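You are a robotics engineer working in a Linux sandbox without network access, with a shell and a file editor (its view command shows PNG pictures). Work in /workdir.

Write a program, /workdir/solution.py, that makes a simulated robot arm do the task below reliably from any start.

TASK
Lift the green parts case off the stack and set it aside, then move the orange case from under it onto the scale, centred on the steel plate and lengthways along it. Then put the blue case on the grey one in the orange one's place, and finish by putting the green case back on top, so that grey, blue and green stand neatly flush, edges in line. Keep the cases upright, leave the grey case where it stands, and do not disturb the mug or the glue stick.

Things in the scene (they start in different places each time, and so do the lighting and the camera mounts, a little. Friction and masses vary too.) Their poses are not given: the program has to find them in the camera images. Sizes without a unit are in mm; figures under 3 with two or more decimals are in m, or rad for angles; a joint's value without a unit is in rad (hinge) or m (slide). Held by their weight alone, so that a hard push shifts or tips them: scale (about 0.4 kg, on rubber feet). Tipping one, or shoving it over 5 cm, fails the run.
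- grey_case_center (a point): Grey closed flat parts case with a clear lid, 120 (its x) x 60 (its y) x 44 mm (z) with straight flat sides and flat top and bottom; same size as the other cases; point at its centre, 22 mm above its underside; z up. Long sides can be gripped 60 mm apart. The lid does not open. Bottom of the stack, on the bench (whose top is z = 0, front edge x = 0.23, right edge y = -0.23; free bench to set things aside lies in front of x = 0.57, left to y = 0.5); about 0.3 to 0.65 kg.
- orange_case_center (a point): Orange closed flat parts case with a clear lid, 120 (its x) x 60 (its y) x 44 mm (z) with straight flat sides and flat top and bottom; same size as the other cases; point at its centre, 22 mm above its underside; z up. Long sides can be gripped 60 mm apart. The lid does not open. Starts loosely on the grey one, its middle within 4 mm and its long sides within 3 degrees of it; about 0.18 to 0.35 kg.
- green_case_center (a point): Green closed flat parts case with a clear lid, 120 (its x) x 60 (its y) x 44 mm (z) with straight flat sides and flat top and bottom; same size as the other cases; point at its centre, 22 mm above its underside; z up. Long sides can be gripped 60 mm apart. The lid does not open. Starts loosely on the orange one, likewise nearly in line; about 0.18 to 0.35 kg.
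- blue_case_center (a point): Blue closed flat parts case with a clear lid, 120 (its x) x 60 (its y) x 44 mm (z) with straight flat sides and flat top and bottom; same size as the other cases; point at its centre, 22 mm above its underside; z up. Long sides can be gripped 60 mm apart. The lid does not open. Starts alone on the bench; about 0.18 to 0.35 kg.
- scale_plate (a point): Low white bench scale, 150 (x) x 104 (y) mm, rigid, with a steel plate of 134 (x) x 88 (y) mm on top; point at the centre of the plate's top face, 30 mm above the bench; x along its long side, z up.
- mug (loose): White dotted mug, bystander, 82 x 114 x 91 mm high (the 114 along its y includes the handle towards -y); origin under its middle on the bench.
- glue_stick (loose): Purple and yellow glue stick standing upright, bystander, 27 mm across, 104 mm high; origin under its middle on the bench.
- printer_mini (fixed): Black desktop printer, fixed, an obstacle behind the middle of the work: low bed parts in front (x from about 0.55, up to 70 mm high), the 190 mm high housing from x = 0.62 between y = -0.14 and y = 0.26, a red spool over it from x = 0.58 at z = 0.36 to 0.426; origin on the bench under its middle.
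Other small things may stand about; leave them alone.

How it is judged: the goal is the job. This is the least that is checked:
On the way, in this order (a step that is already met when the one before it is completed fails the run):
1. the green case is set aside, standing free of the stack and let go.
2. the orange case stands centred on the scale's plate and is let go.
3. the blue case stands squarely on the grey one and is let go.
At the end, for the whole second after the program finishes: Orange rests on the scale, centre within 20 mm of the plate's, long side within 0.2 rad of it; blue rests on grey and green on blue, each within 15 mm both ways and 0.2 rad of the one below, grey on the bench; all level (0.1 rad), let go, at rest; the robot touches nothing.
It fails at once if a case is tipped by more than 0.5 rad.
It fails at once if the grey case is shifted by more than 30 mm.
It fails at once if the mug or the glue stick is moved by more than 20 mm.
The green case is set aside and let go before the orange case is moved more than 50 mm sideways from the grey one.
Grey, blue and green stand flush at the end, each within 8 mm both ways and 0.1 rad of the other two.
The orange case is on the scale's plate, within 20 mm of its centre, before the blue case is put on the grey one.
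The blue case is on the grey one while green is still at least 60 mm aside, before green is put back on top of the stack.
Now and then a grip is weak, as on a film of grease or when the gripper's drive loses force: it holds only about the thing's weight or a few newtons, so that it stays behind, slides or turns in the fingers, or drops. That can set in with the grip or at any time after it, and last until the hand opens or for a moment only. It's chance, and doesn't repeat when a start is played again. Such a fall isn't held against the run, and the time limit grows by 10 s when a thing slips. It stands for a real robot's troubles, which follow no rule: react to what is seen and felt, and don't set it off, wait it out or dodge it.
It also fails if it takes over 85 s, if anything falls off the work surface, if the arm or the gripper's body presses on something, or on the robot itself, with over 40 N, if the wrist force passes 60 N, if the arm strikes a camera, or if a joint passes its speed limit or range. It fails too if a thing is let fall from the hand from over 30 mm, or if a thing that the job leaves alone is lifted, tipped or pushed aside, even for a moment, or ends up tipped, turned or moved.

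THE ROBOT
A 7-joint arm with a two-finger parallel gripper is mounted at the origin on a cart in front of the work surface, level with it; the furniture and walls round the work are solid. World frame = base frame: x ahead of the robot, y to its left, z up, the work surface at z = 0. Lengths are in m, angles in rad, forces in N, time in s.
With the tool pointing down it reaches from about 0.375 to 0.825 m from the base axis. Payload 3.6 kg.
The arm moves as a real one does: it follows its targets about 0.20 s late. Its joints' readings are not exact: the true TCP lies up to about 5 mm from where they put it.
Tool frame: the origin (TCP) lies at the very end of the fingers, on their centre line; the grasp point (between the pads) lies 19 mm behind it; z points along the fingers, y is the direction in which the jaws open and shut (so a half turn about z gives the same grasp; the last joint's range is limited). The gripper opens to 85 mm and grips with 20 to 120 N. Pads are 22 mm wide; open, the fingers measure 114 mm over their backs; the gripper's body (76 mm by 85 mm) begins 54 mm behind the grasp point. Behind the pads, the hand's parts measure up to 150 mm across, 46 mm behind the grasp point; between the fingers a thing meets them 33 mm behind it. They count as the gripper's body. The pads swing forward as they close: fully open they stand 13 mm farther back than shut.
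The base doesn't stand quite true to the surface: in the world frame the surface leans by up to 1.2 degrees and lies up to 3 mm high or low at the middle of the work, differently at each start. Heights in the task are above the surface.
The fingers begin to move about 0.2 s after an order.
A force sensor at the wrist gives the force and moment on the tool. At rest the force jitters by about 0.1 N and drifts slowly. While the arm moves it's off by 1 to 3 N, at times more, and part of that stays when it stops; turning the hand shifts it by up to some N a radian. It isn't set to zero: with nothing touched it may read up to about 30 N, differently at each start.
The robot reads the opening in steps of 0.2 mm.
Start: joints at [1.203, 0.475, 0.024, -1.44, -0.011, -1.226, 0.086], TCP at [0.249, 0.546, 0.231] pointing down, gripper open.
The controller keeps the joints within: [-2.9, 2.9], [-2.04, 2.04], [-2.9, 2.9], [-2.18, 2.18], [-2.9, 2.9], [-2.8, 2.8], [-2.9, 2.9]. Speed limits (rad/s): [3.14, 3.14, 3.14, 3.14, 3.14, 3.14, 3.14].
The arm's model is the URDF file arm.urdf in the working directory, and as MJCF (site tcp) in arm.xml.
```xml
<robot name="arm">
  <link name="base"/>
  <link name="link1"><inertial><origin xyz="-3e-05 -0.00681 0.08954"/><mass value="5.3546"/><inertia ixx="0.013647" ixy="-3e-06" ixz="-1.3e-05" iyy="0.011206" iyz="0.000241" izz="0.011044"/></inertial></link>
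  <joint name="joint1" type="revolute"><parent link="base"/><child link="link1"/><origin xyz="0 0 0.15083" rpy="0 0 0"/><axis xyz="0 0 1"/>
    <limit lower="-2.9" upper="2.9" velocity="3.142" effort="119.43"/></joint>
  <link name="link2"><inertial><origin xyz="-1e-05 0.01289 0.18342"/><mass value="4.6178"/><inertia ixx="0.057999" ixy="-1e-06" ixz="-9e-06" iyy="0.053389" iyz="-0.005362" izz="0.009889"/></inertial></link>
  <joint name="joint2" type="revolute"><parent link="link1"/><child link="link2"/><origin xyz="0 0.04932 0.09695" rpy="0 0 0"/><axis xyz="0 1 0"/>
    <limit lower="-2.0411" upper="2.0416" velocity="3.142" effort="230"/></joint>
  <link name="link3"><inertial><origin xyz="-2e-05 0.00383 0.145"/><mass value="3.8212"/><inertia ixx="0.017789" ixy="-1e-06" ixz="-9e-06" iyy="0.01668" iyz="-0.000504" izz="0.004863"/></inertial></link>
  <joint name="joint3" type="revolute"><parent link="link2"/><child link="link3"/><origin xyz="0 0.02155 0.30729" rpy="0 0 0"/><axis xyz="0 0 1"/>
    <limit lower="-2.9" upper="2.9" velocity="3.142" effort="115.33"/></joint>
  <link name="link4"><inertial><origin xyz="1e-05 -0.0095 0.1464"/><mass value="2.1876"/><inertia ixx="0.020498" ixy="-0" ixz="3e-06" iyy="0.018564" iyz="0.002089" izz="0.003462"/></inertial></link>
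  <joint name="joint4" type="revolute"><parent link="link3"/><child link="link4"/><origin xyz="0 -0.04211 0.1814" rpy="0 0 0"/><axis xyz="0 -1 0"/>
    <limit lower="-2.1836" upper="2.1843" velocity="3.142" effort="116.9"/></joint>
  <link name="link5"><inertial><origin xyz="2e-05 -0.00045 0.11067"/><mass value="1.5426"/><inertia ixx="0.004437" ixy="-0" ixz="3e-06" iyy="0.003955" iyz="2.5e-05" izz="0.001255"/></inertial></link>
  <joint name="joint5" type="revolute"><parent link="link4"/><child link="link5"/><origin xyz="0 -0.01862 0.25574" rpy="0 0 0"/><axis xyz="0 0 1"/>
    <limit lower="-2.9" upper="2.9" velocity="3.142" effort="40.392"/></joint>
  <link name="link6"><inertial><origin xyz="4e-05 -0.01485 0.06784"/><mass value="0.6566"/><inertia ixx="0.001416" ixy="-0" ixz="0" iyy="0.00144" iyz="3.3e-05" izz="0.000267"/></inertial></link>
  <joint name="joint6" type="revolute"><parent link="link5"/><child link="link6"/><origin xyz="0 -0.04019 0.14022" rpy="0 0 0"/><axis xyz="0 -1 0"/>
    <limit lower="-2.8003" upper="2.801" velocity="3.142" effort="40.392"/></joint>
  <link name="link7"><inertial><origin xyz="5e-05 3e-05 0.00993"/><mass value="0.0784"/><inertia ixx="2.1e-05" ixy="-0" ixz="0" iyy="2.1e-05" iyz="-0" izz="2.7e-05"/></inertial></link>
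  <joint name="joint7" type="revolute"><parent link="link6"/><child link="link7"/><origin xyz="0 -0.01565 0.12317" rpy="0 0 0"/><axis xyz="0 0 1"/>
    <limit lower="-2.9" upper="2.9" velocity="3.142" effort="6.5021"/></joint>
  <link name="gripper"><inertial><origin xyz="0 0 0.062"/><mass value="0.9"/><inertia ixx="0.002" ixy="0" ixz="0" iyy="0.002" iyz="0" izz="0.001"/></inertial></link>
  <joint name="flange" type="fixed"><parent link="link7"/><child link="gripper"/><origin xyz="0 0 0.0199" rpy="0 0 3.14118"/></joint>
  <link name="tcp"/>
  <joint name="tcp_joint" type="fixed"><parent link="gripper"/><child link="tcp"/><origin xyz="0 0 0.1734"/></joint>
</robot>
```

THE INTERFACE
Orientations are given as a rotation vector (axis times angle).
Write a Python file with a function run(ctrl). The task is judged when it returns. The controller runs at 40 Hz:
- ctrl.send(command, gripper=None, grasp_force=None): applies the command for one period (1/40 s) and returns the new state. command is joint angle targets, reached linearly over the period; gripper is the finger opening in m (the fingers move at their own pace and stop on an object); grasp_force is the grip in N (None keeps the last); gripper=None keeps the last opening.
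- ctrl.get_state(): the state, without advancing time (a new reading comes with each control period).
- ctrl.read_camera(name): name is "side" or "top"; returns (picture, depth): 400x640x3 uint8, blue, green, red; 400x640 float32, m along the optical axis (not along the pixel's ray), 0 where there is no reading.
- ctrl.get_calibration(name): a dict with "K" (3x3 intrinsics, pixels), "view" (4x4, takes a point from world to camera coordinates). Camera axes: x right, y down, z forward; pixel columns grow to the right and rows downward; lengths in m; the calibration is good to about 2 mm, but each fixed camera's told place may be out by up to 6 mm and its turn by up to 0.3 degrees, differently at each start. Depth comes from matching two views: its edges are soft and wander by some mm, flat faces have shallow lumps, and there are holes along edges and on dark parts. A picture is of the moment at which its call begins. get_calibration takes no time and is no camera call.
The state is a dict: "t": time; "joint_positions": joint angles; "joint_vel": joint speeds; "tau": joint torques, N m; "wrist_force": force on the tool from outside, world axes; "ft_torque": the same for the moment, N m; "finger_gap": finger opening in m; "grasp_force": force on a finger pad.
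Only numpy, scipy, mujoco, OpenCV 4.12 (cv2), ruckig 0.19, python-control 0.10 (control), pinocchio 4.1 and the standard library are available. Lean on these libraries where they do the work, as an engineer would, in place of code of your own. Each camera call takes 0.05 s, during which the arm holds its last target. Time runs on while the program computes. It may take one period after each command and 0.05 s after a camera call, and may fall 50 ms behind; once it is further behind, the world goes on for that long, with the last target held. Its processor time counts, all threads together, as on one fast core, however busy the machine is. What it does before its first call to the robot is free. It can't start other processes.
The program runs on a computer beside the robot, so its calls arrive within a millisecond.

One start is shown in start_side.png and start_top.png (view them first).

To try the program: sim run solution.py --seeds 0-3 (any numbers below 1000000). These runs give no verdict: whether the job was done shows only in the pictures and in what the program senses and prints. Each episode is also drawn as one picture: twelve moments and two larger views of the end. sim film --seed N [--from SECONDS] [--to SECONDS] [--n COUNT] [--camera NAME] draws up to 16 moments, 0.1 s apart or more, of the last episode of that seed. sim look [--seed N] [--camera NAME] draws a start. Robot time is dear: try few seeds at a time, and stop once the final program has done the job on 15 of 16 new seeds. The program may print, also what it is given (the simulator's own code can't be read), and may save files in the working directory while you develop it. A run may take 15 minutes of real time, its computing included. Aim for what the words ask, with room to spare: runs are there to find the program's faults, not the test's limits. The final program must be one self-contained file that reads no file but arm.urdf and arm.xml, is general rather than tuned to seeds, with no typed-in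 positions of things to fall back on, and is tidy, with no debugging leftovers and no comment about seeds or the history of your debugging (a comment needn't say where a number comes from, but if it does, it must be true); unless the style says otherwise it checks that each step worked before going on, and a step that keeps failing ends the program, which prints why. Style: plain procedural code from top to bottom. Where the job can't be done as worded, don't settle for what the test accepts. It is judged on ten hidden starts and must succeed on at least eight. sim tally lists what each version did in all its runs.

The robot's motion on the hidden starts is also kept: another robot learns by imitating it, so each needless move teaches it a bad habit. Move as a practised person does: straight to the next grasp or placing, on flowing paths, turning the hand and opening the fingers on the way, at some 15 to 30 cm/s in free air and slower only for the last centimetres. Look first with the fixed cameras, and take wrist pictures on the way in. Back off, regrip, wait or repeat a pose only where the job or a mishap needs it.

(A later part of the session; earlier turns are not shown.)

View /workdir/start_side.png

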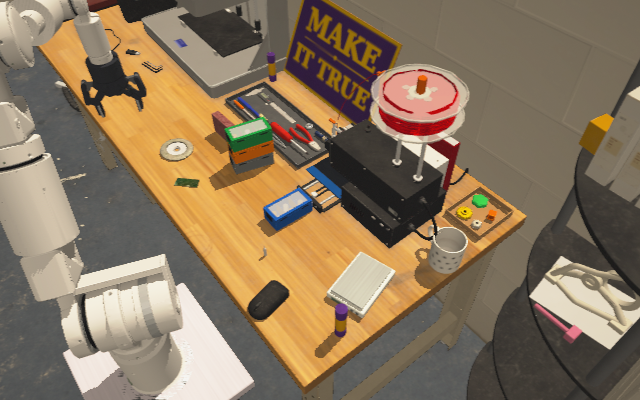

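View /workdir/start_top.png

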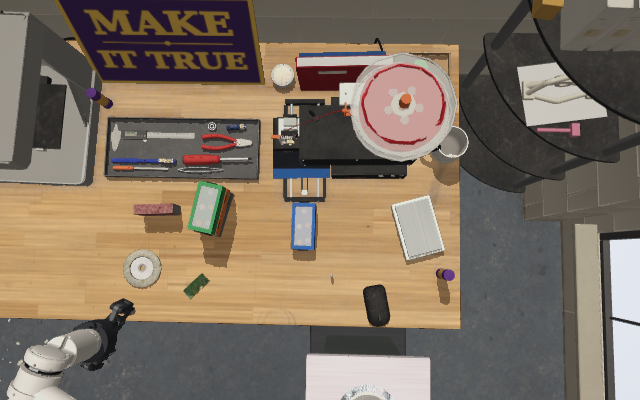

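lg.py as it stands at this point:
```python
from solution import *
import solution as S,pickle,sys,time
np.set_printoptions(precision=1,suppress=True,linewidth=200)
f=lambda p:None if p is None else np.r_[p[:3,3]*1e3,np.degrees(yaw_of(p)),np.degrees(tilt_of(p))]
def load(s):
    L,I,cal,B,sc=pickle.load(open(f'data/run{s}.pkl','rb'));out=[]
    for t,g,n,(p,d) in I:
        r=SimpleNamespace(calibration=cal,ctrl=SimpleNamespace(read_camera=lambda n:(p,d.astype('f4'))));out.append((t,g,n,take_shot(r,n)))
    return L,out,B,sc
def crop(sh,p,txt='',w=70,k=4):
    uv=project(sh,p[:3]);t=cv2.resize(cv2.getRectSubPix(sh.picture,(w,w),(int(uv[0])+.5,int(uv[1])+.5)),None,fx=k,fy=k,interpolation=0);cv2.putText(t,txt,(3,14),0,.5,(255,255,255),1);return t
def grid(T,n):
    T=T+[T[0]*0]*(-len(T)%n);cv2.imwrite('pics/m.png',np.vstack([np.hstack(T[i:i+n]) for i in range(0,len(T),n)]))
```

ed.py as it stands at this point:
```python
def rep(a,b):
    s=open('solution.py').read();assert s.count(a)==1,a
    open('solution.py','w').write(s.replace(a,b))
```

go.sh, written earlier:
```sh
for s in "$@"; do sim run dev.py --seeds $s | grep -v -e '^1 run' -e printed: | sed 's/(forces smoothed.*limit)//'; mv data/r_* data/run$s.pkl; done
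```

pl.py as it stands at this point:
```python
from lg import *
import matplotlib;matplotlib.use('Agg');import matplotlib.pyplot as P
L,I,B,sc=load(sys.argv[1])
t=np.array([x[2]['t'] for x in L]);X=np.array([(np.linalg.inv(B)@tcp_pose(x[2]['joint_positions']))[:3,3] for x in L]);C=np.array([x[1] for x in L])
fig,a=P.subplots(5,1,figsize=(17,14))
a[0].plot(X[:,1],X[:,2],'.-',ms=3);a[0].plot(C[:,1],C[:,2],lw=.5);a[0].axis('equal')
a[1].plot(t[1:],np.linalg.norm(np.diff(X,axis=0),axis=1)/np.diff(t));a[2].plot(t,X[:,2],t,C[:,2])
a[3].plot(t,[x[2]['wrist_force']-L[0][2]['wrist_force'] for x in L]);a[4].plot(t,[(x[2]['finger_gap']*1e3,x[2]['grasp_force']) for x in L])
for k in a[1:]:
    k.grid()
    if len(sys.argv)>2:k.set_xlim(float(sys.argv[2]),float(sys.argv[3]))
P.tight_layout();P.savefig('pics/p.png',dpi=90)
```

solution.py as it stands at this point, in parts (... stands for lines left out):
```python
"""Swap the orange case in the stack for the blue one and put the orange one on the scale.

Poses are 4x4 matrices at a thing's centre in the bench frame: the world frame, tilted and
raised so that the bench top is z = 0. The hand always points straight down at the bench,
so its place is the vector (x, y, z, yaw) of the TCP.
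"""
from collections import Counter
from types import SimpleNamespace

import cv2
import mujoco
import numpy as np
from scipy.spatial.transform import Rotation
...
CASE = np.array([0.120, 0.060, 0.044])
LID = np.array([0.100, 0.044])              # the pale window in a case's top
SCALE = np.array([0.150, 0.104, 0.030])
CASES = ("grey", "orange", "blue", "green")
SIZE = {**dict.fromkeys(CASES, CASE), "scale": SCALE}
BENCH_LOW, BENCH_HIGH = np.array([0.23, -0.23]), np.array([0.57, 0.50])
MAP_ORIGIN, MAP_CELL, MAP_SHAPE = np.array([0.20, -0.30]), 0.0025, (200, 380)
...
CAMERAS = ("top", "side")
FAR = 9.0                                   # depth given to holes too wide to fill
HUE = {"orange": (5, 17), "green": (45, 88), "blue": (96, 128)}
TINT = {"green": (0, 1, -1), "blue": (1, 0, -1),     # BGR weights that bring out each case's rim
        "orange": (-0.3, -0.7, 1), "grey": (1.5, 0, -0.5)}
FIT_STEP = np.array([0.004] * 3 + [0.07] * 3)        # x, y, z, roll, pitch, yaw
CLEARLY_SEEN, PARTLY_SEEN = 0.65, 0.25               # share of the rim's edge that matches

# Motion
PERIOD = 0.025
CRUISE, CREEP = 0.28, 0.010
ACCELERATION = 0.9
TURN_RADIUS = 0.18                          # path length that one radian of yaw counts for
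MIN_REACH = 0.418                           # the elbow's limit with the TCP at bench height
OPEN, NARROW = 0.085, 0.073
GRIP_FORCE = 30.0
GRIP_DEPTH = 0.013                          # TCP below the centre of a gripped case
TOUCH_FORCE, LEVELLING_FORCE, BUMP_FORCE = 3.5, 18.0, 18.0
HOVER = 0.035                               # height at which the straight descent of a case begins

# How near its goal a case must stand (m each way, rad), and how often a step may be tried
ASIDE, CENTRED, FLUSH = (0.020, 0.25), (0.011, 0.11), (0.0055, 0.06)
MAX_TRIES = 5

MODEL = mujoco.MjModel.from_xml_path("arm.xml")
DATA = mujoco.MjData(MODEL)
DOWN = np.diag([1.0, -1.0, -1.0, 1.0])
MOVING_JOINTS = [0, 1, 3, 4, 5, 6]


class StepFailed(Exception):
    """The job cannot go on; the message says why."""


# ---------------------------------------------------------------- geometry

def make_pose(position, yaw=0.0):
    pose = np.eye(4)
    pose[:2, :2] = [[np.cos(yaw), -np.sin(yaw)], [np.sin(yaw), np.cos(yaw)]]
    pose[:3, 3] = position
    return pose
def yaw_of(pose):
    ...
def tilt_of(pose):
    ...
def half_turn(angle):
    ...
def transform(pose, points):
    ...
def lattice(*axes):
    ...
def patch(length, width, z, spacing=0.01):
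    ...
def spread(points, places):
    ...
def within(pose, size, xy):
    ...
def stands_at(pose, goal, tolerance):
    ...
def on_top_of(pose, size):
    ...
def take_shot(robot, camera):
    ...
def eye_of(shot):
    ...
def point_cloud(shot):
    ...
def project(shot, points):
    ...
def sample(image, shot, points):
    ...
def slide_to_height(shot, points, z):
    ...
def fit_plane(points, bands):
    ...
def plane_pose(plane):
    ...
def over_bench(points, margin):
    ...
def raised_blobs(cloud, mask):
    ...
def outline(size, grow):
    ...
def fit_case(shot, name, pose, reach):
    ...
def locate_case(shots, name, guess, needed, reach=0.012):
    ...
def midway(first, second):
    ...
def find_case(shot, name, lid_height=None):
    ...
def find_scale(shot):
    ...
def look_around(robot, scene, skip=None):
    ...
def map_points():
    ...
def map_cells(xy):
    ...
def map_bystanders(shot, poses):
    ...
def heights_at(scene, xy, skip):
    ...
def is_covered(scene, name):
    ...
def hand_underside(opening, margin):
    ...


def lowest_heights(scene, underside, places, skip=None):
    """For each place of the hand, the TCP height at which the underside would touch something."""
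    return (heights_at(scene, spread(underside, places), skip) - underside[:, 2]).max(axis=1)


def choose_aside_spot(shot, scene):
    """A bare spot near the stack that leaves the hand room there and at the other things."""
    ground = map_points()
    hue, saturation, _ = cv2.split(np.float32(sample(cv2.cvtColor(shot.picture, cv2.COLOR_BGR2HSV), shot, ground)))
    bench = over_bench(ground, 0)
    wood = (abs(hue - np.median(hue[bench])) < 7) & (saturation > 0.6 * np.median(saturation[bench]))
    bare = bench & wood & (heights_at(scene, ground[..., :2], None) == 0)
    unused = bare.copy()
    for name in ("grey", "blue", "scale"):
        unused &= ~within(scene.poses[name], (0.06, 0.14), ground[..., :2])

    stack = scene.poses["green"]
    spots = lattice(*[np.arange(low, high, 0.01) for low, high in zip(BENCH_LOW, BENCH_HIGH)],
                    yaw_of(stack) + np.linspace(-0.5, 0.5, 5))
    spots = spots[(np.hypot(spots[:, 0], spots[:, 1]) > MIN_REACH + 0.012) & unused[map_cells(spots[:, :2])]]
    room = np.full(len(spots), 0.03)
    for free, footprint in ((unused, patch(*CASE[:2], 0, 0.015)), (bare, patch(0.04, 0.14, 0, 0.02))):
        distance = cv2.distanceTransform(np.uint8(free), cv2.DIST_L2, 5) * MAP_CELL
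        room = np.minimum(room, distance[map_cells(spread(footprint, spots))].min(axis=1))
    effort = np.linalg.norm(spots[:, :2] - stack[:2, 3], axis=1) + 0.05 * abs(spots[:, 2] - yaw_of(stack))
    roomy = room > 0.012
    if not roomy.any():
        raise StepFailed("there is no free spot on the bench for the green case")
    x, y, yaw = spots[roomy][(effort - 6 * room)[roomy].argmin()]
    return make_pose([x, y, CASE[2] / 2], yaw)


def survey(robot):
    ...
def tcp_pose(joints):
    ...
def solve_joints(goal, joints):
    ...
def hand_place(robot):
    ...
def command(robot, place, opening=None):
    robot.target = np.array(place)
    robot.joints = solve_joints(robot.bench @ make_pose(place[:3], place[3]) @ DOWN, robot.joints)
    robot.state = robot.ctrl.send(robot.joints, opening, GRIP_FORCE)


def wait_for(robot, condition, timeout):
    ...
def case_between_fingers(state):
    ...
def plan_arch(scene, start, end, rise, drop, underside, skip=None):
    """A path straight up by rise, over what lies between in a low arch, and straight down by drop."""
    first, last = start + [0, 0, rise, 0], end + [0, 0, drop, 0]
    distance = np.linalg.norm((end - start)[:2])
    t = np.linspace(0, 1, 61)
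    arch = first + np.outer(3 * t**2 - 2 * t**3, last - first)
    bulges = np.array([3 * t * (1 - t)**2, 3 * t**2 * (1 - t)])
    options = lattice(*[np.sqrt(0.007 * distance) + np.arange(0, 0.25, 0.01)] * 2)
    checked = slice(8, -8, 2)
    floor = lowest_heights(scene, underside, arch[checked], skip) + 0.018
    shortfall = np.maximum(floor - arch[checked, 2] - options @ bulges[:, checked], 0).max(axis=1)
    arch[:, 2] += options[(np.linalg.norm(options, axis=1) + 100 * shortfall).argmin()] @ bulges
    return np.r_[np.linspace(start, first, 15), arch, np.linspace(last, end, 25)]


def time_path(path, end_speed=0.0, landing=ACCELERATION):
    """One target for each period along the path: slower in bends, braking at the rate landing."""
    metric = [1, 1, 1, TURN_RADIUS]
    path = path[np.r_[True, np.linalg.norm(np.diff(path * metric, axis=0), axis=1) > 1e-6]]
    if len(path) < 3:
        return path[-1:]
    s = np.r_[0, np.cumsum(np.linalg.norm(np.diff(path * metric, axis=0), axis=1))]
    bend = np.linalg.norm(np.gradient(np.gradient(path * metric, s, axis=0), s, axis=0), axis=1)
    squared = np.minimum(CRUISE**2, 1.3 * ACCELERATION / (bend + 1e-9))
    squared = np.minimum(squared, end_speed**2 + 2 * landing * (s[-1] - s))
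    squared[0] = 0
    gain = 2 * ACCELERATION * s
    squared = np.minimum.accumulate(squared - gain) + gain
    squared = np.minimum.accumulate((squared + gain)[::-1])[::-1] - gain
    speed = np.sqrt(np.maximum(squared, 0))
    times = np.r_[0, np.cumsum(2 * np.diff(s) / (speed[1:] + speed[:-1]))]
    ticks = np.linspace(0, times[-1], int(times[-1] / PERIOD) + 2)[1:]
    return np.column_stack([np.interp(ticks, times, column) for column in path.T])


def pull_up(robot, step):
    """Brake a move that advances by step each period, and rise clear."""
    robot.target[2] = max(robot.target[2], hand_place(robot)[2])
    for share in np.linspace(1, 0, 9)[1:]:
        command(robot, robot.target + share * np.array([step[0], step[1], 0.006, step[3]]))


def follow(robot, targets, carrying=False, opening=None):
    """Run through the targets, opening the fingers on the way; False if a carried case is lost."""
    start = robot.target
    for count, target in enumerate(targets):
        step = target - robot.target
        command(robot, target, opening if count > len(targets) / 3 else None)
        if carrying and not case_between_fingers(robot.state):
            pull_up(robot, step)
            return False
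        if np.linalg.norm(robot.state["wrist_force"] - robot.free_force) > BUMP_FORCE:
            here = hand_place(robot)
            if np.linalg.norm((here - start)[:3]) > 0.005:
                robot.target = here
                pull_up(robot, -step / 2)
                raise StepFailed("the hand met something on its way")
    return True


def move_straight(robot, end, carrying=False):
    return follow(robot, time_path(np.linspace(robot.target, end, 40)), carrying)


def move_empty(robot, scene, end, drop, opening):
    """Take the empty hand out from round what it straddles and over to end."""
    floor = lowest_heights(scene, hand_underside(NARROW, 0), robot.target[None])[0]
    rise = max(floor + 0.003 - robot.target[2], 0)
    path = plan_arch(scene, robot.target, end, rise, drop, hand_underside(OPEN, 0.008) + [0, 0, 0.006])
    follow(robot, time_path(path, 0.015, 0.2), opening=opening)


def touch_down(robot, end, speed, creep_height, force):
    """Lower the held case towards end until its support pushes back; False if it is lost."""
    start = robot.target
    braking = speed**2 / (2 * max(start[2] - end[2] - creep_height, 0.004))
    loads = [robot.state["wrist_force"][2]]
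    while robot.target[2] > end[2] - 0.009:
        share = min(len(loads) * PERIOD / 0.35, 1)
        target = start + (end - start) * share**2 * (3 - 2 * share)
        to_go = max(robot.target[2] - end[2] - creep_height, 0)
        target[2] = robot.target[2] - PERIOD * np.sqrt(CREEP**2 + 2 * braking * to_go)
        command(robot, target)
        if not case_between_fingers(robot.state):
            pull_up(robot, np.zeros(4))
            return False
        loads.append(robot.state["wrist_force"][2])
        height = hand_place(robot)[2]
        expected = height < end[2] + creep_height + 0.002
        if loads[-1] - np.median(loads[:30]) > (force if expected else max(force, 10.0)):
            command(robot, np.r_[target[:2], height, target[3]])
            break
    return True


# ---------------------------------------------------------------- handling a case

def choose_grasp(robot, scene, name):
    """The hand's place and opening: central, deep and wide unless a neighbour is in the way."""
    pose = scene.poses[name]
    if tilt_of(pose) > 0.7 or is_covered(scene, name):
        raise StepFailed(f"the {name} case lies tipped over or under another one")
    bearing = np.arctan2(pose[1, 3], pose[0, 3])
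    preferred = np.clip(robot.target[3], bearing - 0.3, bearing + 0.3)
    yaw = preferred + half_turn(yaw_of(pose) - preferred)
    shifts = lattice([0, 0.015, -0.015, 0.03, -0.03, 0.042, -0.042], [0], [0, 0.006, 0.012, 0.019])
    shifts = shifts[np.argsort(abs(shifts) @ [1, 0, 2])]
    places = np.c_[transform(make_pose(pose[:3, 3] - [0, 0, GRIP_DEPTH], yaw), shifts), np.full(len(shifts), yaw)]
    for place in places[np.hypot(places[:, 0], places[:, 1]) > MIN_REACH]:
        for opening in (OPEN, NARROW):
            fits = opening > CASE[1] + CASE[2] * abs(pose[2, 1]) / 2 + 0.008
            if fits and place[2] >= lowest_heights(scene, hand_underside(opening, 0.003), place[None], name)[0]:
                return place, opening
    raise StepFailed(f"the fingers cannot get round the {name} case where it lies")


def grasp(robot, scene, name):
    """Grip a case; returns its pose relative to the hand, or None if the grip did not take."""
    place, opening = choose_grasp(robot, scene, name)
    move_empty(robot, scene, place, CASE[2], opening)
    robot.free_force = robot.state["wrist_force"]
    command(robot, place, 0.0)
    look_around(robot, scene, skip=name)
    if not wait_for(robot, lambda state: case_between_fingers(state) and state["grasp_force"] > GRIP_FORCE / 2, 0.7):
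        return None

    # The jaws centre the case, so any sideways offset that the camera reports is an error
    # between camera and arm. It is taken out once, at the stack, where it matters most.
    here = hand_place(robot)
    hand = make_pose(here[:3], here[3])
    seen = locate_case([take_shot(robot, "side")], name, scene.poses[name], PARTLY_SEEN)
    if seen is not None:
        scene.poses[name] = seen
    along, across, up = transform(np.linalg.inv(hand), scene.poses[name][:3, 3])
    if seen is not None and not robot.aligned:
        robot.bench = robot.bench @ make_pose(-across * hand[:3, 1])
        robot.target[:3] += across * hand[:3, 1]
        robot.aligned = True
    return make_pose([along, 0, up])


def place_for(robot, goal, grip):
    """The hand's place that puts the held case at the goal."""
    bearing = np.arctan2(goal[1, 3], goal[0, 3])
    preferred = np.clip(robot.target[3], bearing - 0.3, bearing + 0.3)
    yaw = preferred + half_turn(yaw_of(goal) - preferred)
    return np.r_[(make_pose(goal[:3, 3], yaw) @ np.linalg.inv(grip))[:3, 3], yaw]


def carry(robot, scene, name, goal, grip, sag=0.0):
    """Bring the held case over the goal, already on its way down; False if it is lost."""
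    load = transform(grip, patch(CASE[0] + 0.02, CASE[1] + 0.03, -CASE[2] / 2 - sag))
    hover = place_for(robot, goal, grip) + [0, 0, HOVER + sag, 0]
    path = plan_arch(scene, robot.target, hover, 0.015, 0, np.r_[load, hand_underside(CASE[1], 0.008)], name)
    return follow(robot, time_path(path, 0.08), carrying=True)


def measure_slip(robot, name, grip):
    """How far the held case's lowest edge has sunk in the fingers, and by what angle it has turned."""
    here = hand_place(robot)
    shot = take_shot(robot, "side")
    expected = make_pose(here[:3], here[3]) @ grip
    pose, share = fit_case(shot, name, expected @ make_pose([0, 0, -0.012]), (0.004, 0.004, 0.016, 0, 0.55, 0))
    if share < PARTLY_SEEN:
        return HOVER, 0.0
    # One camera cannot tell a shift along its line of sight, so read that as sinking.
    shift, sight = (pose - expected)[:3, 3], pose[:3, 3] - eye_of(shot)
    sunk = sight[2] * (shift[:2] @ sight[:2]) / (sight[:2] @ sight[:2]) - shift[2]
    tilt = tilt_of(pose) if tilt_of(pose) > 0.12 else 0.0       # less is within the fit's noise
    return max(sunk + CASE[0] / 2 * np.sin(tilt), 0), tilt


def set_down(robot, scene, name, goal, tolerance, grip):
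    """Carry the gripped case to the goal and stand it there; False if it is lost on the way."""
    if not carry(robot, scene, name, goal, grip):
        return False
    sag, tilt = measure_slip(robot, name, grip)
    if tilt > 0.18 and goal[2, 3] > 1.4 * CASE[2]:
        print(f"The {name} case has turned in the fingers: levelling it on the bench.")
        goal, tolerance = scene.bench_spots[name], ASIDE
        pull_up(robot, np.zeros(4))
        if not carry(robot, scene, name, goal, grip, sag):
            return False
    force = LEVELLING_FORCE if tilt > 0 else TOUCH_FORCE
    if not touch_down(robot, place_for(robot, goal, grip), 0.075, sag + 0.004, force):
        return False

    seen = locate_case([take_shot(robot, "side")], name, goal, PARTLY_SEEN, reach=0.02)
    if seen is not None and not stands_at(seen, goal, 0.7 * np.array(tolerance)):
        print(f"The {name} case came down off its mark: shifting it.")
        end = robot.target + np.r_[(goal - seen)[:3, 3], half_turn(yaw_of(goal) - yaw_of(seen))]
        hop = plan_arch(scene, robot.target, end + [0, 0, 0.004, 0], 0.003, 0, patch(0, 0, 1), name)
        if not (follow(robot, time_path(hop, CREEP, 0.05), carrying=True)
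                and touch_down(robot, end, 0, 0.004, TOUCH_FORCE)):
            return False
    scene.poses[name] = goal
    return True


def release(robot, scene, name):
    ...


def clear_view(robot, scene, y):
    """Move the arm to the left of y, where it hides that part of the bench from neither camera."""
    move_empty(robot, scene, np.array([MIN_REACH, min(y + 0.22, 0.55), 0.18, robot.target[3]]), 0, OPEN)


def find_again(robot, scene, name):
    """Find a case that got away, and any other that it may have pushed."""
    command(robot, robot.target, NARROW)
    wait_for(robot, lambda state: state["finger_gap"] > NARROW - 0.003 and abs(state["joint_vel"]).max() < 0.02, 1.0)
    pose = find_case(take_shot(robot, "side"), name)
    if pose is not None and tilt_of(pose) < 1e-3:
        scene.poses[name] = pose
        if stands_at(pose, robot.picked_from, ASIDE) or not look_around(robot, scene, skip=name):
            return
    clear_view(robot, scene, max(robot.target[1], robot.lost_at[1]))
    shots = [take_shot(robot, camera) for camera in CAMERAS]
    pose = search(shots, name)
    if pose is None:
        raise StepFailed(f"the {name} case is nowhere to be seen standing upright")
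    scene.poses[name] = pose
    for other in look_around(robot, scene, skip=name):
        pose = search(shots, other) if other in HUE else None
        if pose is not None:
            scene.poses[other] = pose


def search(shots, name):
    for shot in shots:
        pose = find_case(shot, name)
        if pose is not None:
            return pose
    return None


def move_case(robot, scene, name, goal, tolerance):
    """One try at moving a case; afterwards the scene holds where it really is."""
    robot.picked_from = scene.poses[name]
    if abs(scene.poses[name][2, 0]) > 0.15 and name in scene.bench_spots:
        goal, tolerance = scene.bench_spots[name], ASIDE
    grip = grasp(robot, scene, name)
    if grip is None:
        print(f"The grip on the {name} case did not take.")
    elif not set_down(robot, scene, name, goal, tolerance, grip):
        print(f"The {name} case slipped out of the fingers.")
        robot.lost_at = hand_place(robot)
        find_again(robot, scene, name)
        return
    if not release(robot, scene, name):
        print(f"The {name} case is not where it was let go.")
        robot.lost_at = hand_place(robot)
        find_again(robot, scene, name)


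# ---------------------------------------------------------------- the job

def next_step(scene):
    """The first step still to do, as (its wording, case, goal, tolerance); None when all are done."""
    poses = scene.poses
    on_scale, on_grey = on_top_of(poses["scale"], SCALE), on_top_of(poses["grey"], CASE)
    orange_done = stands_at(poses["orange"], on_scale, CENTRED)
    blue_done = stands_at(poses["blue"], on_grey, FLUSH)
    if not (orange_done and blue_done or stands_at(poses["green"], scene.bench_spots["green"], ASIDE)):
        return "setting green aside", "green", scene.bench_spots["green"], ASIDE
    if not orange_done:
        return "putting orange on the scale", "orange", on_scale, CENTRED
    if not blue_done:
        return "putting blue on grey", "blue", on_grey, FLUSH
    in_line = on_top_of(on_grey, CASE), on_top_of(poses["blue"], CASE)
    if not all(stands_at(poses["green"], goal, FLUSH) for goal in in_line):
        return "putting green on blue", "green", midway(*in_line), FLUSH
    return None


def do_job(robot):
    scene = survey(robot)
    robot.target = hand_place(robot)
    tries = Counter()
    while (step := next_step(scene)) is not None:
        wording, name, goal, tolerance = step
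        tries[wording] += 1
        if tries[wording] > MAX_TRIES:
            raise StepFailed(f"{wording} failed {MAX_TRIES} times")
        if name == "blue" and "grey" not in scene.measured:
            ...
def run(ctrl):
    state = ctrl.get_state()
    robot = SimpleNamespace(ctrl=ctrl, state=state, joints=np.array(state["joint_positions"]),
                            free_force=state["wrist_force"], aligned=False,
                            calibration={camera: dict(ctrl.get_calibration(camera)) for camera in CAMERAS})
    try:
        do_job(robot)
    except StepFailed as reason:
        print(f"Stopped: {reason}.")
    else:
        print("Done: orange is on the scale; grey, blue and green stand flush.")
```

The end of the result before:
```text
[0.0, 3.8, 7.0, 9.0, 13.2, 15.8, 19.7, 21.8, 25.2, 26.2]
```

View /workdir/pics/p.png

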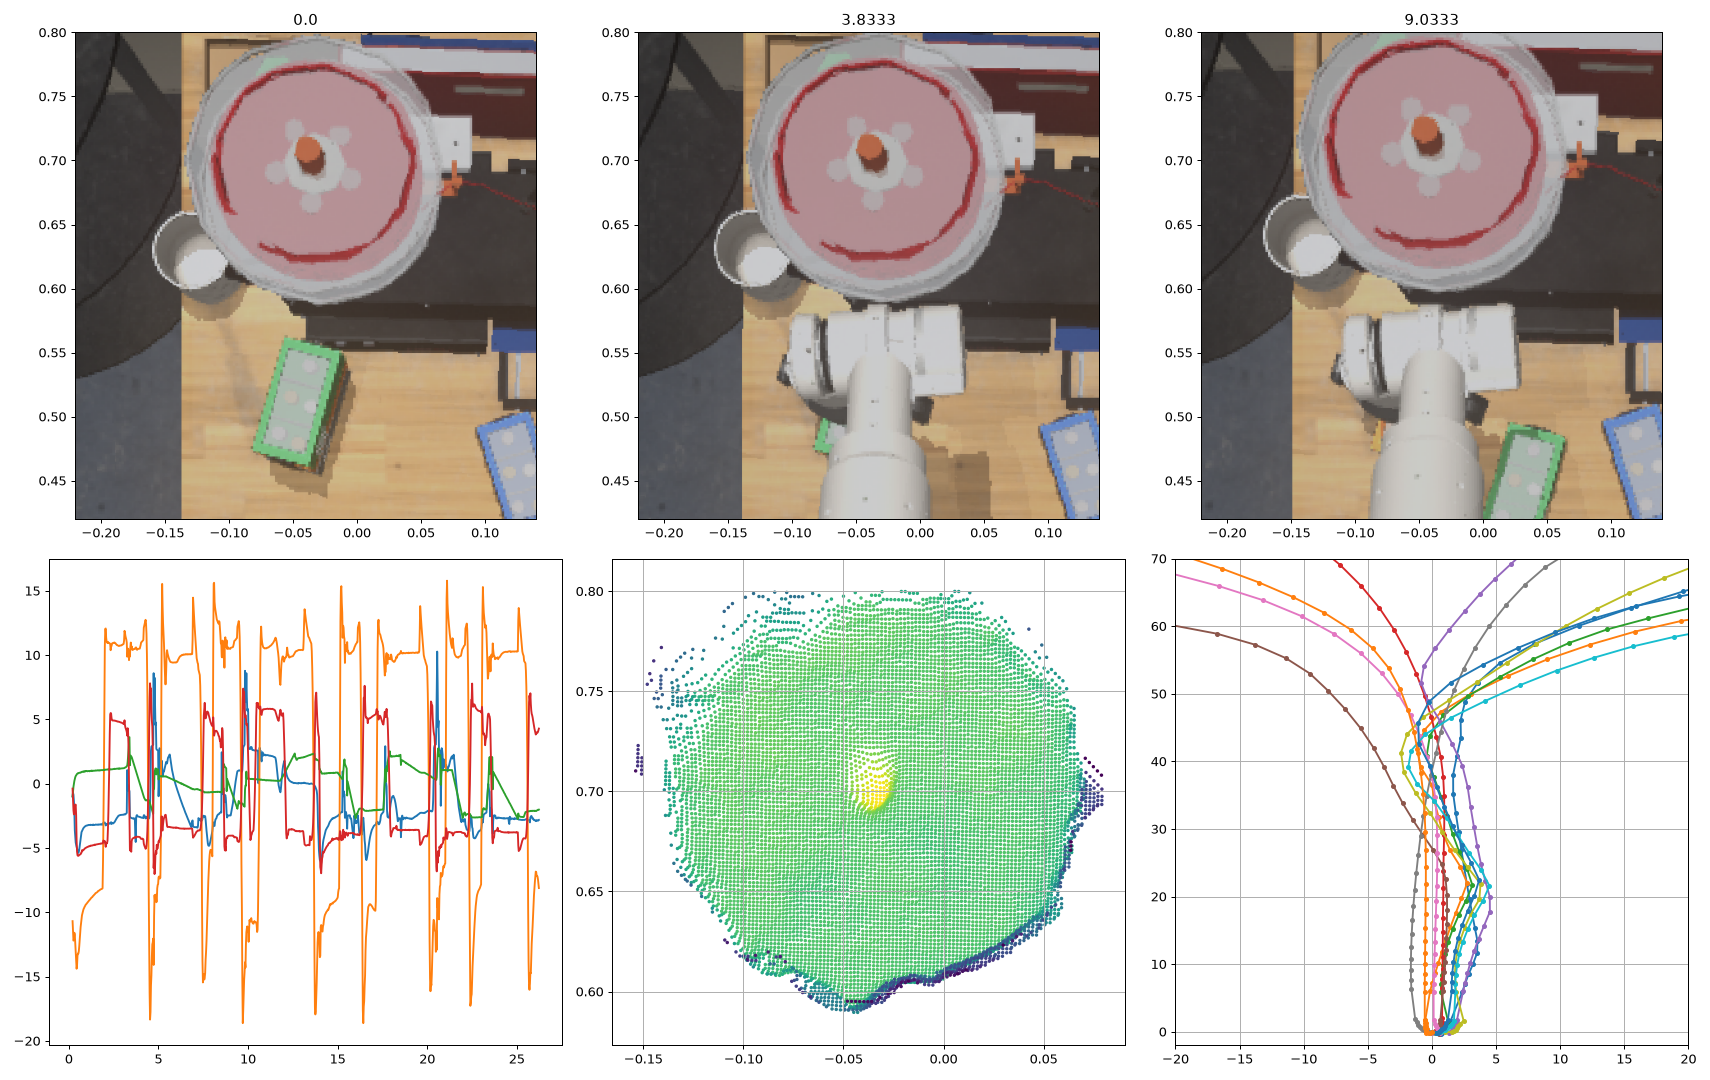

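```bash
cd /workdir; cat > t5.py <<'E'
from lg import *
import matplotlib;matplotlib.use('Agg');import matplotlib.pyplot as P
L,I,B,sc=load(0)
t=np.array([x[2]['t'] for x in L]);Q=np.array([x[2]['joint_positions'] for x in L]);q=Q[0];C=[]
for x in L:q=solve_joints(B@make_pose(x[1][:3],x[1][3])@DOWN,q);C.append(q)
C=np.array(C);fig,a=P.subplots(7,2,figsize=(18,15))
for k,(lo,hi) in enumerate(((8,11),(15,17.6))):
  m=(t>lo)&(t<hi)
  for j in range(7):a[j,k].plot(t[m]+.19,np.gradient(C[m,j],t[m]),t[m],np.gradient(Q[m,j],t[m]))
P.tight_layout();P.savefig('pics/p.png',dpi=80)
for s in(0,4,6):
  L,I,B,sc=load(s)
  for x,y in zip(L,L[1:]):
    if y[0]=='carry':print((y[1]-x[1])*1e3);break
E
python t5.py
```

View /workdir/pics/p.png

```text
[1.4 4.3 0.5 0. ]
[0.3 1.5 0.5 0. ]
[-0.6  2.2  0.5  0. ]
```

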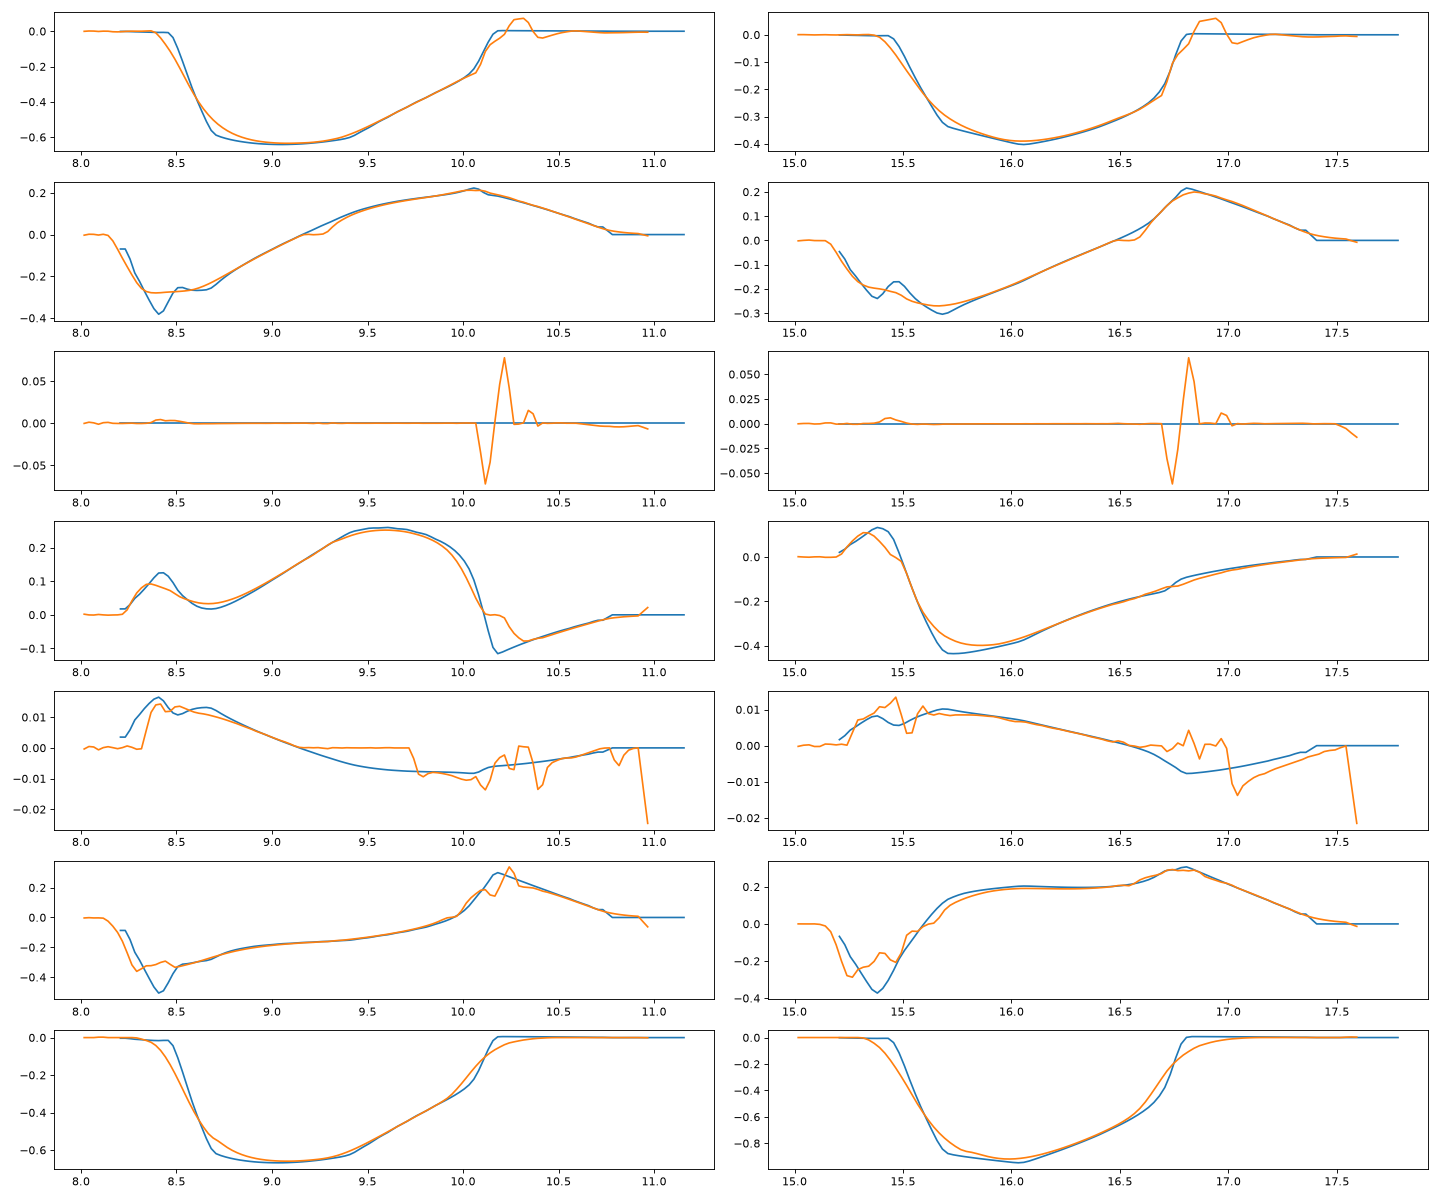

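```bash
cd /workdir; python - <<'E'
from ed import rep
rep('''The hand always points straight down at the bench,
so its place is the vector (x, y, z, yaw) of the TCP.''','''The hand points down at the bench, leaning back a
little near the printer, and its place is the vector (x, y, z, yaw) of the TCP.''')
rep('np.outer(3 * t**2 - 2 * t**3, last - first)','np.outer(10 * t**3 - 15 * t**4 + 6 * t**5, last - first)')
rep('1.3 * ACCELERATION / (bend','0.9 * ACCELERATION / (bend')
rep('checked = slice(8, -8, 2)','checked = slice(12, -12)')
rep('skip) + 0.018','skip) + 0.022')
rep('move_empty(robot, scene, place, CASE[2], opening)','''offset = (place - robot.target)[:3] @ make_pose([0, 0, 0], place[3])[:3, :3]
    if np.all(abs(offset) < [0.05, 0.006, 0.022]) and abs(place[3] - robot.target[3]) < 0.15:
        move_straight(robot, place)         # the fingers are round it already
    else:
        lean = lean_for(scene.poses[name], goal) * np.sign(np.cos(place[3]))
        move_empty(robot, scene, place, 0.038, opening, lean)''')
rep('def grasp(robot, scene, name):','def grasp(robot, scene, name, goal):')
rep('def move_empty(robot, scene, end, drop, opening):','def move_empty(robot, scene, end, drop, opening, lean):')
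rep('0.015, 0.2), opening=opening)','0.015, 0.2), opening=opening, lean=lean)')
rep('robot.target[3]]), 0, OPEN)','robot.target[3]]), 0, OPEN, 0.0)')
rep('''def follow(robot, targets, carrying=False, opening=None):
    """Run through the targets, opening the fingers on the way; False if a carried case is lost."""''','''def follow(robot, targets, carrying=False, opening=None, lean=None):
    """Run through the targets, setting opening and lean on the way; False if a carried case is lost."""''')
rep('''        step = target - robot.target
''','''        step = target - robot.target
        if lean is not None:
            robot.lean += (lean - robot.lean) / max(0.7 * len(targets) - count, 1)
''')
rep('''    robot.joints = solve_joints(robot.bench @ make_pose(place[:3], place[3]) @ DOWN, robot.joints)''','''    pose = make_pose(place[:3])
    pose[:3, :3] = Rotation.from_euler("ZYX", [place[3], -robot.lean, np.pi]).as_matrix()
    robot.joints = solve_joints(robot.bench @ pose, robot.joints)''')
rep('DOWN = np.diag([1.0, -1.0, -1.0, 1.0])\n','')
rep('aligned=False,','aligned=False, lean=0.0,')
rep('OPEN, NARROW =','''WRIST_HEIGHT = 0.316                        # from the TCP to the axis of joint 6
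WRIST_MAX_X, PRINTER_MAX_Y = 0.522, 0.26    # a wrist farther out comes close to the printer's spool
OPEN, NARROW =''')
rep('''def choose_aside_spot(''','''def lean_for(*poses):
    """How far to lean the hand back, about the jaws' axis, for the wrist to clear the spool at all poses."""
    excess = max((pose[0, 3] - WRIST_MAX_X) * (pose[1, 3] < PRINTER_MAX_Y) for pose in poses)
    spare_reach = min(np.linalg.norm(pose[:2, 3]) - MIN_REACH for pose in poses)
    return max(min(excess, spare_reach), 0) / WRIST_HEIGHT


def choose_aside_spot(''')
rep('''    spots = spots[(np.hypot(spots[:, 0], spots[:, 1]) > MIN_REACH + 0.012)''','''    nearest = MIN_REACH + 0.012 + WRIST_HEIGHT * lean_for(stack)
    spots = spots[(np.hypot(spots[:, 0], spots[:, 1]) > nearest)''')
rep('''    if share < PARTLY_SEEN:
        return HOVER, 0.0
''','''    if share < PARTLY_SEEN:
        return HOVER, 0.0
    tilt = tilt_of(pose)
    if tilt < 0.12:                         # within the fit's noise: take the case as level
        pose, _ = fit_case(shot, name, make_pose(pose[:3, 3], here[3]), (0.008, 0.008, 0, 0, 0, 0.05))
        tilt = 0.0
''')
rep("    tilt = tilt_of(pose) if tilt_of(pose) > 0.12 else 0.0       # less is within the fit's noise\n","")
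rep('''# ---------------------------------------------------------------- geometry''','''class Bumped(StepFailed):
    """The hand or its load met something, and has backed off."""


# ---------------------------------------------------------------- geometry''')
rep('raise StepFailed("the hand met','raise Bumped("the hand met')
rep('''    return follow(robot, time_path(path, 0.08), carrying=True)''','''    try:
        return follow(robot, time_path(path, 0.08), carrying=True)
    except Bumped:
        if sag >= HOVER:
            raise
        print(f"The {name} case met something: carrying it higher.")
        return carry(robot, scene, name, goal, grip, HOVER)''')
rep('''            command(robot, np.r_[target[:2], height, target[3]])
            break
    return True''','''            command(robot, np.r_[target[:2], height, target[3]])
            return True
    # A weak grip slides before the force builds up, but the case's weight still comes off the wrist.
    if loads[-1] < min(np.median(loads[:30]) + 1.0, robot.free_force[2] - 1.0):
        raise StepFailed("nothing bears the case where it should stand")
    return True''')
rep('''    bearing = np.arctan2(pose[1, 3], pose[0, 3])
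    preferred = np.clip(robot.target[3], bearing - 0.3, bearing + 0.3)
    yaw = preferred + half_turn(yaw_of(pose) - preferred)
''','''    yaw = hand_yaw(robot, pose)
''')
rep('''    bearing = np.arctan2(goal[1, 3], goal[0, 3])
    preferred = np.clip(robot.target[3], bearing - 0.3, bearing + 0.3)
    yaw = preferred + half_turn(yaw_of(goal) - preferred)
''','''    yaw = hand_yaw(robot, goal)
''')
rep('''def choose_grasp(''','''def hand_yaw(robot, pose):
    """The yaw in line with a case that takes little turning and keeps the last joint in range."""
    bearing = np.arctan2(pose[1, 3], pose[0, 3])
    preferred = np.clip(robot.target[3], bearing - 0.3, bearing + 0.3)
    return preferred + half_turn(yaw_of(pose) - preferred)


def choose_grasp(''')
s=open('solution.py').read()
a=s.index('def find_again');b=s.index('# ---------------------------------------------------------------- the job')
s=s[:a]+'''def search(shots, name):
    for shot in shots:
        pose = find_case(shot, name)
        if pose is not None:
            return pose
    return None


def find_again(robot, scene, name):
    """Find a case that got away, and any other that it may have pushed."""
    command(robot, robot.target, NARROW)
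    wait_for(robot, lambda state: state["finger_gap"] > NARROW - 0.003 and abs(state["joint_vel"]).max() < 0.02, 1.0)
    pose = find_case(take_shot(robot, "side"), name)
    if pose is not None and tilt_of(pose) < 1e-3:
        stayed = stands_at(pose, scene.poses[name], ASIDE)
        scene.poses[name] = pose
        if stayed or not look_around(robot, scene, skip=name):
            return
    clear_view(robot, scene, robot.target[1] if pose is None else pose[1, 3])
    shots = [take_shot(robot, camera) for camera in CAMERAS]
    pose = search(shots, name)
    if pose is None:
        raise StepFailed(f"the {name} case is nowhere to be seen standing upright")
    scene.poses[name] = pose
    for other in look_around(robot, scene, skip=name):
        pose = search(shots, other) if other in HUE else None
        if pose is not None:
            scene.poses[other] = pose


def move_case(robot, scene, name, goal, tolerance):
    """One try at moving a case; afterwards the scene holds where it really is."""
    if abs(scene.poses[name][2, 0]) > MAX_STACKING_TILT and name in scene.bench_spots:
        goal, tolerance = scene.bench_spots[name], ASIDE
    try:
        grip = grasp(robot, scene, name, goal)
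    except Bumped:
        print(f"The hand met something on its way to the {name} case.")
        find_again(robot, scene, name)
        return
    if grip is None:
        print(f"The grip on the {name} case did not take.")
    elif not set_down(robot, scene, name, goal, tolerance, grip):
        print(f"The {name} case slipped out of the fingers.")
        find_again(robot, scene, name)
        return
    if not release(robot, scene, name):
        print(f"The {name} case is not where it was let go.")
        find_again(robot, scene, name)


'''+s[b:]
open('solution.py','w').write(s)
rep('if tilt > 0.18 and goal[2, 3] > 1.4 * CASE[2]:','if tilt > MAX_STACKING_TILT and tolerance == FLUSH:')
rep('MAX_TRIES = 5','MAX_TRIES = 5\nMAX_STACKING_TILT = 0.18                    # a case that hangs more askew is levelled on the bench first')
rep(''', 0, OPEN, 0.0)
''',''', 0, OPEN, 0.0)
''')
E
bash go.sh 6 20 21 22 23 24
```

```text
seed 6: ran (33.72 s, 0.25 s of it while the program computed)
  peaks : {'wrist_N': 15.05, 'joint_speed': 0.39}
    0.2 survey [544.3 -89.1  15.6] [478.3 138.2 -17.2] [512.5 407.3 -12.7] [460.   10.   15.6]
    4.4 grasp green [-1.2  0.3 12.3  0.   0. ] 0.75 F 5
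    7.3 move_case sag 1.3 tilt 0.00 q0.59 dz 0.5 F 16 err [ 1.2 -0.4  0.   0.4  0. ] 0.66
    9.6 grasp orange [-0.8 -0.3 12.4  0.4  0. ] 0.72 F 11
    13.8 move_case sag 1.6 tilt 0.00 q0.69 dz 0.5 F 6 err [-1.6 -0.4  0.   0.   0. ] 0.75
    16.5 grasp blue [-0.4 -0.1 12.5 -0.4  0. ] 0.72 F 16
    The blue case slipped out of the fingers.
    18.0 find_again [475.5 137.1  22.  -18.4   0. ]
    18.0 move_case   F 16 err [ -0.2 238.8 -44.  -34.5   0. ] 0.97
    19.6 grasp blue [ 0.2  0.1 12.4 -0.1  0. ] 0.72 F 15
    22.9 move_case sag 0.0 tilt 0.00 q0.69 dz -0.2 F 8 err [ 1.2 -0.4  0.  -0.4  0. ] 0.69
    25.2 grasp green [-0.3 -0.6 12.5 -1.3  0. ] 0.62 F 14
    The green case slipped out of the fingers.
    26.6 find_again [459.1   7.1  22.   14.8   0. ]
    26.6 move_case   F 14 err [-53.4 118.  -88.   -0.8   0. ] 1.0
    28.3 grasp green [-0.3 -0.3 12.4  0.7  0. ] 0.59 F 17
    31.4 move_case sag 0.6 tilt 0.00 q0.75 dz -0.5 F 9 err [-0.8 -0.   0.   1.2  0. ] 0.69
    Done: orange is on the scale; grey, blue and green stand flush.
    32.3 end [1.4 0.  0.2] [ 0.4 -0.4 -0.4] [-2.2 -0.2  0.4]
seed 6 drawn, picture: /workdir/pics/film_20_6.png
seed 20: ran (26.46 s, 0.23 s of it while the program computed)
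  peaks : {'wrist_N': 12.8, 'joint_speed': 0.31}
    0.2 survey [491.4 373.4   2.4] [477.3 118.9  -9.2] [ 525.4 -121.6   16.4] [370.  280.    2.4]
    3.1 grasp green [-0.6 -0.  12.3 -1.4  0. ] 0.62 F 4
    6.1 move_case sag 0.0 tilt 0.00 q0.62 dz -0.0 F 13 err [ 0.8  0.   0.  -0.8  0. ] 0.59
    8.4 grasp orange [-0.4 -0.5 12.4 -2.   0. ] 0.62 F 2
    12.6 move_case sag 0.0 tilt 0.00 q0.66 dz -1.3 F 9 err [ 4.   0.8  0.  -1.2  0. ] 0.59
    15.3 grasp blue [-1.3 -1.  12.5 -0.4  0. ] 0.66 F 9
    18.7 move_case sag 2.2 tilt 0.00 q0.69 dz 0.7 F 6 err [-2.   0.   0.  -1.2  0. ] 0.59
    21.1 grasp green [-1.2 -0.5 12.5 -0.9  0. ] 0.59 F 8
    24.2 move_case sag 0.1 tilt 0.00 q0.62 dz 0.0 F 4 err [ 0.  -0.   0.  -1.2  0. ] 0.66
    Done: orange is on the scale; grey, blue and green stand flush.
    25.0 end [-2.   0.4 -0.6] [-1.4  0.  -1.4] [ 4.2  1.  -0.8]
seed 20 drawn, picture: /workdir/pics/film_21_20.png
seed 21: ran (30.54 s, 0.22 s of it while the program computed)
  peaks : {'wrist_N': 12.77, 'joint_speed': 0.21}
    0.2 survey [ 542.6 -102.1  -11.6] [482.2 137.6  -4. ] [510.3 376.7 -11.3] [460.   20.  -11.6]
    4.5 grasp green [-1.2 -0.2 12.2 -0.1  0. ] 0.53 F 11
    The green case slipped out of the fingers.
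    6.0 find_again [540.5 -92.6 110.  -12.8   0. ]
    6.0 move_case   F 11 err [101.5 -94.1  88.   -1.2   0. ] 0.78
    7.6 grasp green [-1.1 -0.8 12.3  0.9  0. ] 0.56 F 10
    10.6 move_case sag 1.4 tilt 0.00 q0.59 dz -0.3 F 14 err [-0.4 -1.2  0.   0.   0. ] 0.56
    13.0 grasp orange [-0.9 -1.8 12.4 -2.4  0. ] 0.53 F 10
    16.9 move_case sag 6.6 tilt 0.00 q0.62 dz 6.0 F 5 err [-1.6 -0.4  0.   0.4  0. ] 0.66
    19.5 grasp blue [-0.5 -0.8 12.4 -0.5  0. ] 0.59 F 8
    22.8 move_case sag 1.0 tilt 0.00 q0.59 dz 0.4 F 8 err [ 0.4 -1.2  0.  -1.6  0. ] 0.56
    25.1 grasp green [-1.3 -1.4 12.3  0.4  0. ] 0.62 F 7
    28.2 move_case sag 1.1 tilt 0.00 q0.56 dz 0.3 F 5 err [ 0.8 -0.4  0.  -0.8  0. ] 0.56
    Done: orange is on the scale; grey, blue and green stand flush.
    29.1 end [ 1.  -0.4  0. ] [ 1.  -0.6 -0.8] [-1.2 -2.   0. ]
seed 21 drawn, picture: /workdir/pics/film_22_21.png
seed 22: ran (27.07 s, 0.23 s of it while the program computed)
  peaks : {'wrist_N': 10.78, 'joint_speed': 0.3}
    0.2 survey [ 468.4 -115.3    4.8] [476.1 177.8 -18. ] [499.4 364.7   9.9] [470.   20.    4.8]
    4.4 grasp green [-0.5  0.  12.4 -0.3  0. ] 0.38 F 4
    7.3 move_case sag 0.1 tilt 0.00 q0.41 dz -0.4 F 11 err [-0.4 -0.   0.   0.   0. ] 0.44
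    9.6 grasp orange [-0.2  0.8 12.4  1.3  0. ] 0.59 F 5
    13.7 move_case sag 0.9 tilt 0.00 q0.59 dz -0.8 F 5 err [-1.6  0.4  0.   0.   0. ] 0.59
    16.3 grasp blue [-0.5 -1.8 12.4  0.3  0. ] 0.5 F 8
    19.6 move_case sag 0.0 tilt 0.00 q0.41 dz 0.7 F 10 err [1.2 0.8 0.  0.8 0. ] 0.5
    21.9 grasp green [-0.7 -0.8 12.4 -1.1  0. ] 0.38 F 11
    24.7 move_case sag 0.9 tilt 0.00 q0.41 dz 2.4 F 4 err [0.8 1.2 0.  0.  0. ] 0.41
    Done: orange is on the scale; grey, blue and green stand flush.
    25.6 end [ 1.   0.8 -0.4] [0.9 1.2 0.3] [-1.2  1.   0. ]
seed 22 drawn, picture: /workdir/pics/film_23_22.png
seed 23: ran (27.27 s, 0.19 s of it while the program computed)
  peaks : {'wrist_N': 13.43, 'joint_speed': 0.21}
    0.2 survey [ 509.7 -111.4   12.4] [478.3 133.6   9.6] [483.5 370.2  15.5] [440.    0.   12.4]
    4.4 grasp green [-0.8 -0.  12.3  0.8  0. ] 0.66 F 4
    7.4 move_case sag 1.6 tilt 0.00 q0.62 dz -0.4 F 13 err [-0.8 -0.4  0.   0.8  0. ] 0.62
    9.7 grasp orange [-1.2 -0.5 12.5  0.4  0. ] 0.69 F 4
    13.8 move_case sag 0.4 tilt 0.00 q0.59 dz -0.8 F 7 err [-4.   2.   0.   0.8  0. ] 0.62
    16.5 grasp blue [-1.3 -0.3 12.5  0.1  0. ] 0.62 F 11
    19.7 move_case sag 0.7 tilt 0.00 q0.72 dz 0.6 F 8 err [ 1.2 -0.8  0.  -0.4  0. ] 0.66
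    22.0 grasp green [-1.9 -0.4 12.5  0.3  0. ] 0.59 F 12
    25.0 move_case sag 0.0 tilt 0.00 q0.75 dz 0.3 F 9 err [ 0.8 -0.4  0.   0.   0. ] 0.66
    Done: orange is on the scale; grey, blue and green stand flush.
    25.9 end [ 2.2 -0.4 -0.4] [ 1.8 -0.8  0.2] [-1.4 -0.4  0.2]
seed 23 drawn, picture: /workdir/pics/film_24_23.png
seed 24: ran (27.38 s, 0.16 s of it while the program computed)
  peaks : {'wrist_N': 13.2, 'joint_speed': 0.2}
    0.2 survey [483.9 -92.3 -14.8] [466.2 171.1 -11.6] [494.3 396.8  -8.1] [470.   40.  -14.8]
    4.4 grasp green [-0.9 -0.1 12.4 -1.1  0. ] 0.5 F 4
    7.5 move_case sag 2.0 tilt 0.00 q0.59 dz -0.4 F 14 err [-0.8 -0.8  0.  -0.4  0. ] 0.59
    9.7 grasp orange [-1.1 -0.2 12.5 -0.7  0. ] 0.56 F 4
    14.0 move_case sag 1.6 tilt 0.00 q0.66 dz -1.0 F 6 err [-2.4 -1.6  0.  -1.2  0. ] 0.62
    16.6 grasp blue [-1.1 -1.5 12.5  0.5  0. ] 0.62 F 12
    19.8 move_case sag 0.0 tilt 0.00 q0.47 dz 0.6 F 12 err [1.6 0.4 0.  0.  0. ] 0.56
    22.1 grasp green [-0.5 -1.3 12.5 -0.4  0. ] 0.62 F 16
    25.1 move_case sag 0.0 tilt 0.00 q0.53 dz 0.3 F 9 err [ 1.2  0.   0.  -1.2  0. ] 0.56
    Done: orange is on the scale; grey, blue and green stand flush.
    26.0 end [2.4 0.8 0. ] [ 2.   0.6 -0.4] [-2.4  0.4 -0.6]
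seed 24 drawn, picture: /workdir/pics/film_25_24.png
```

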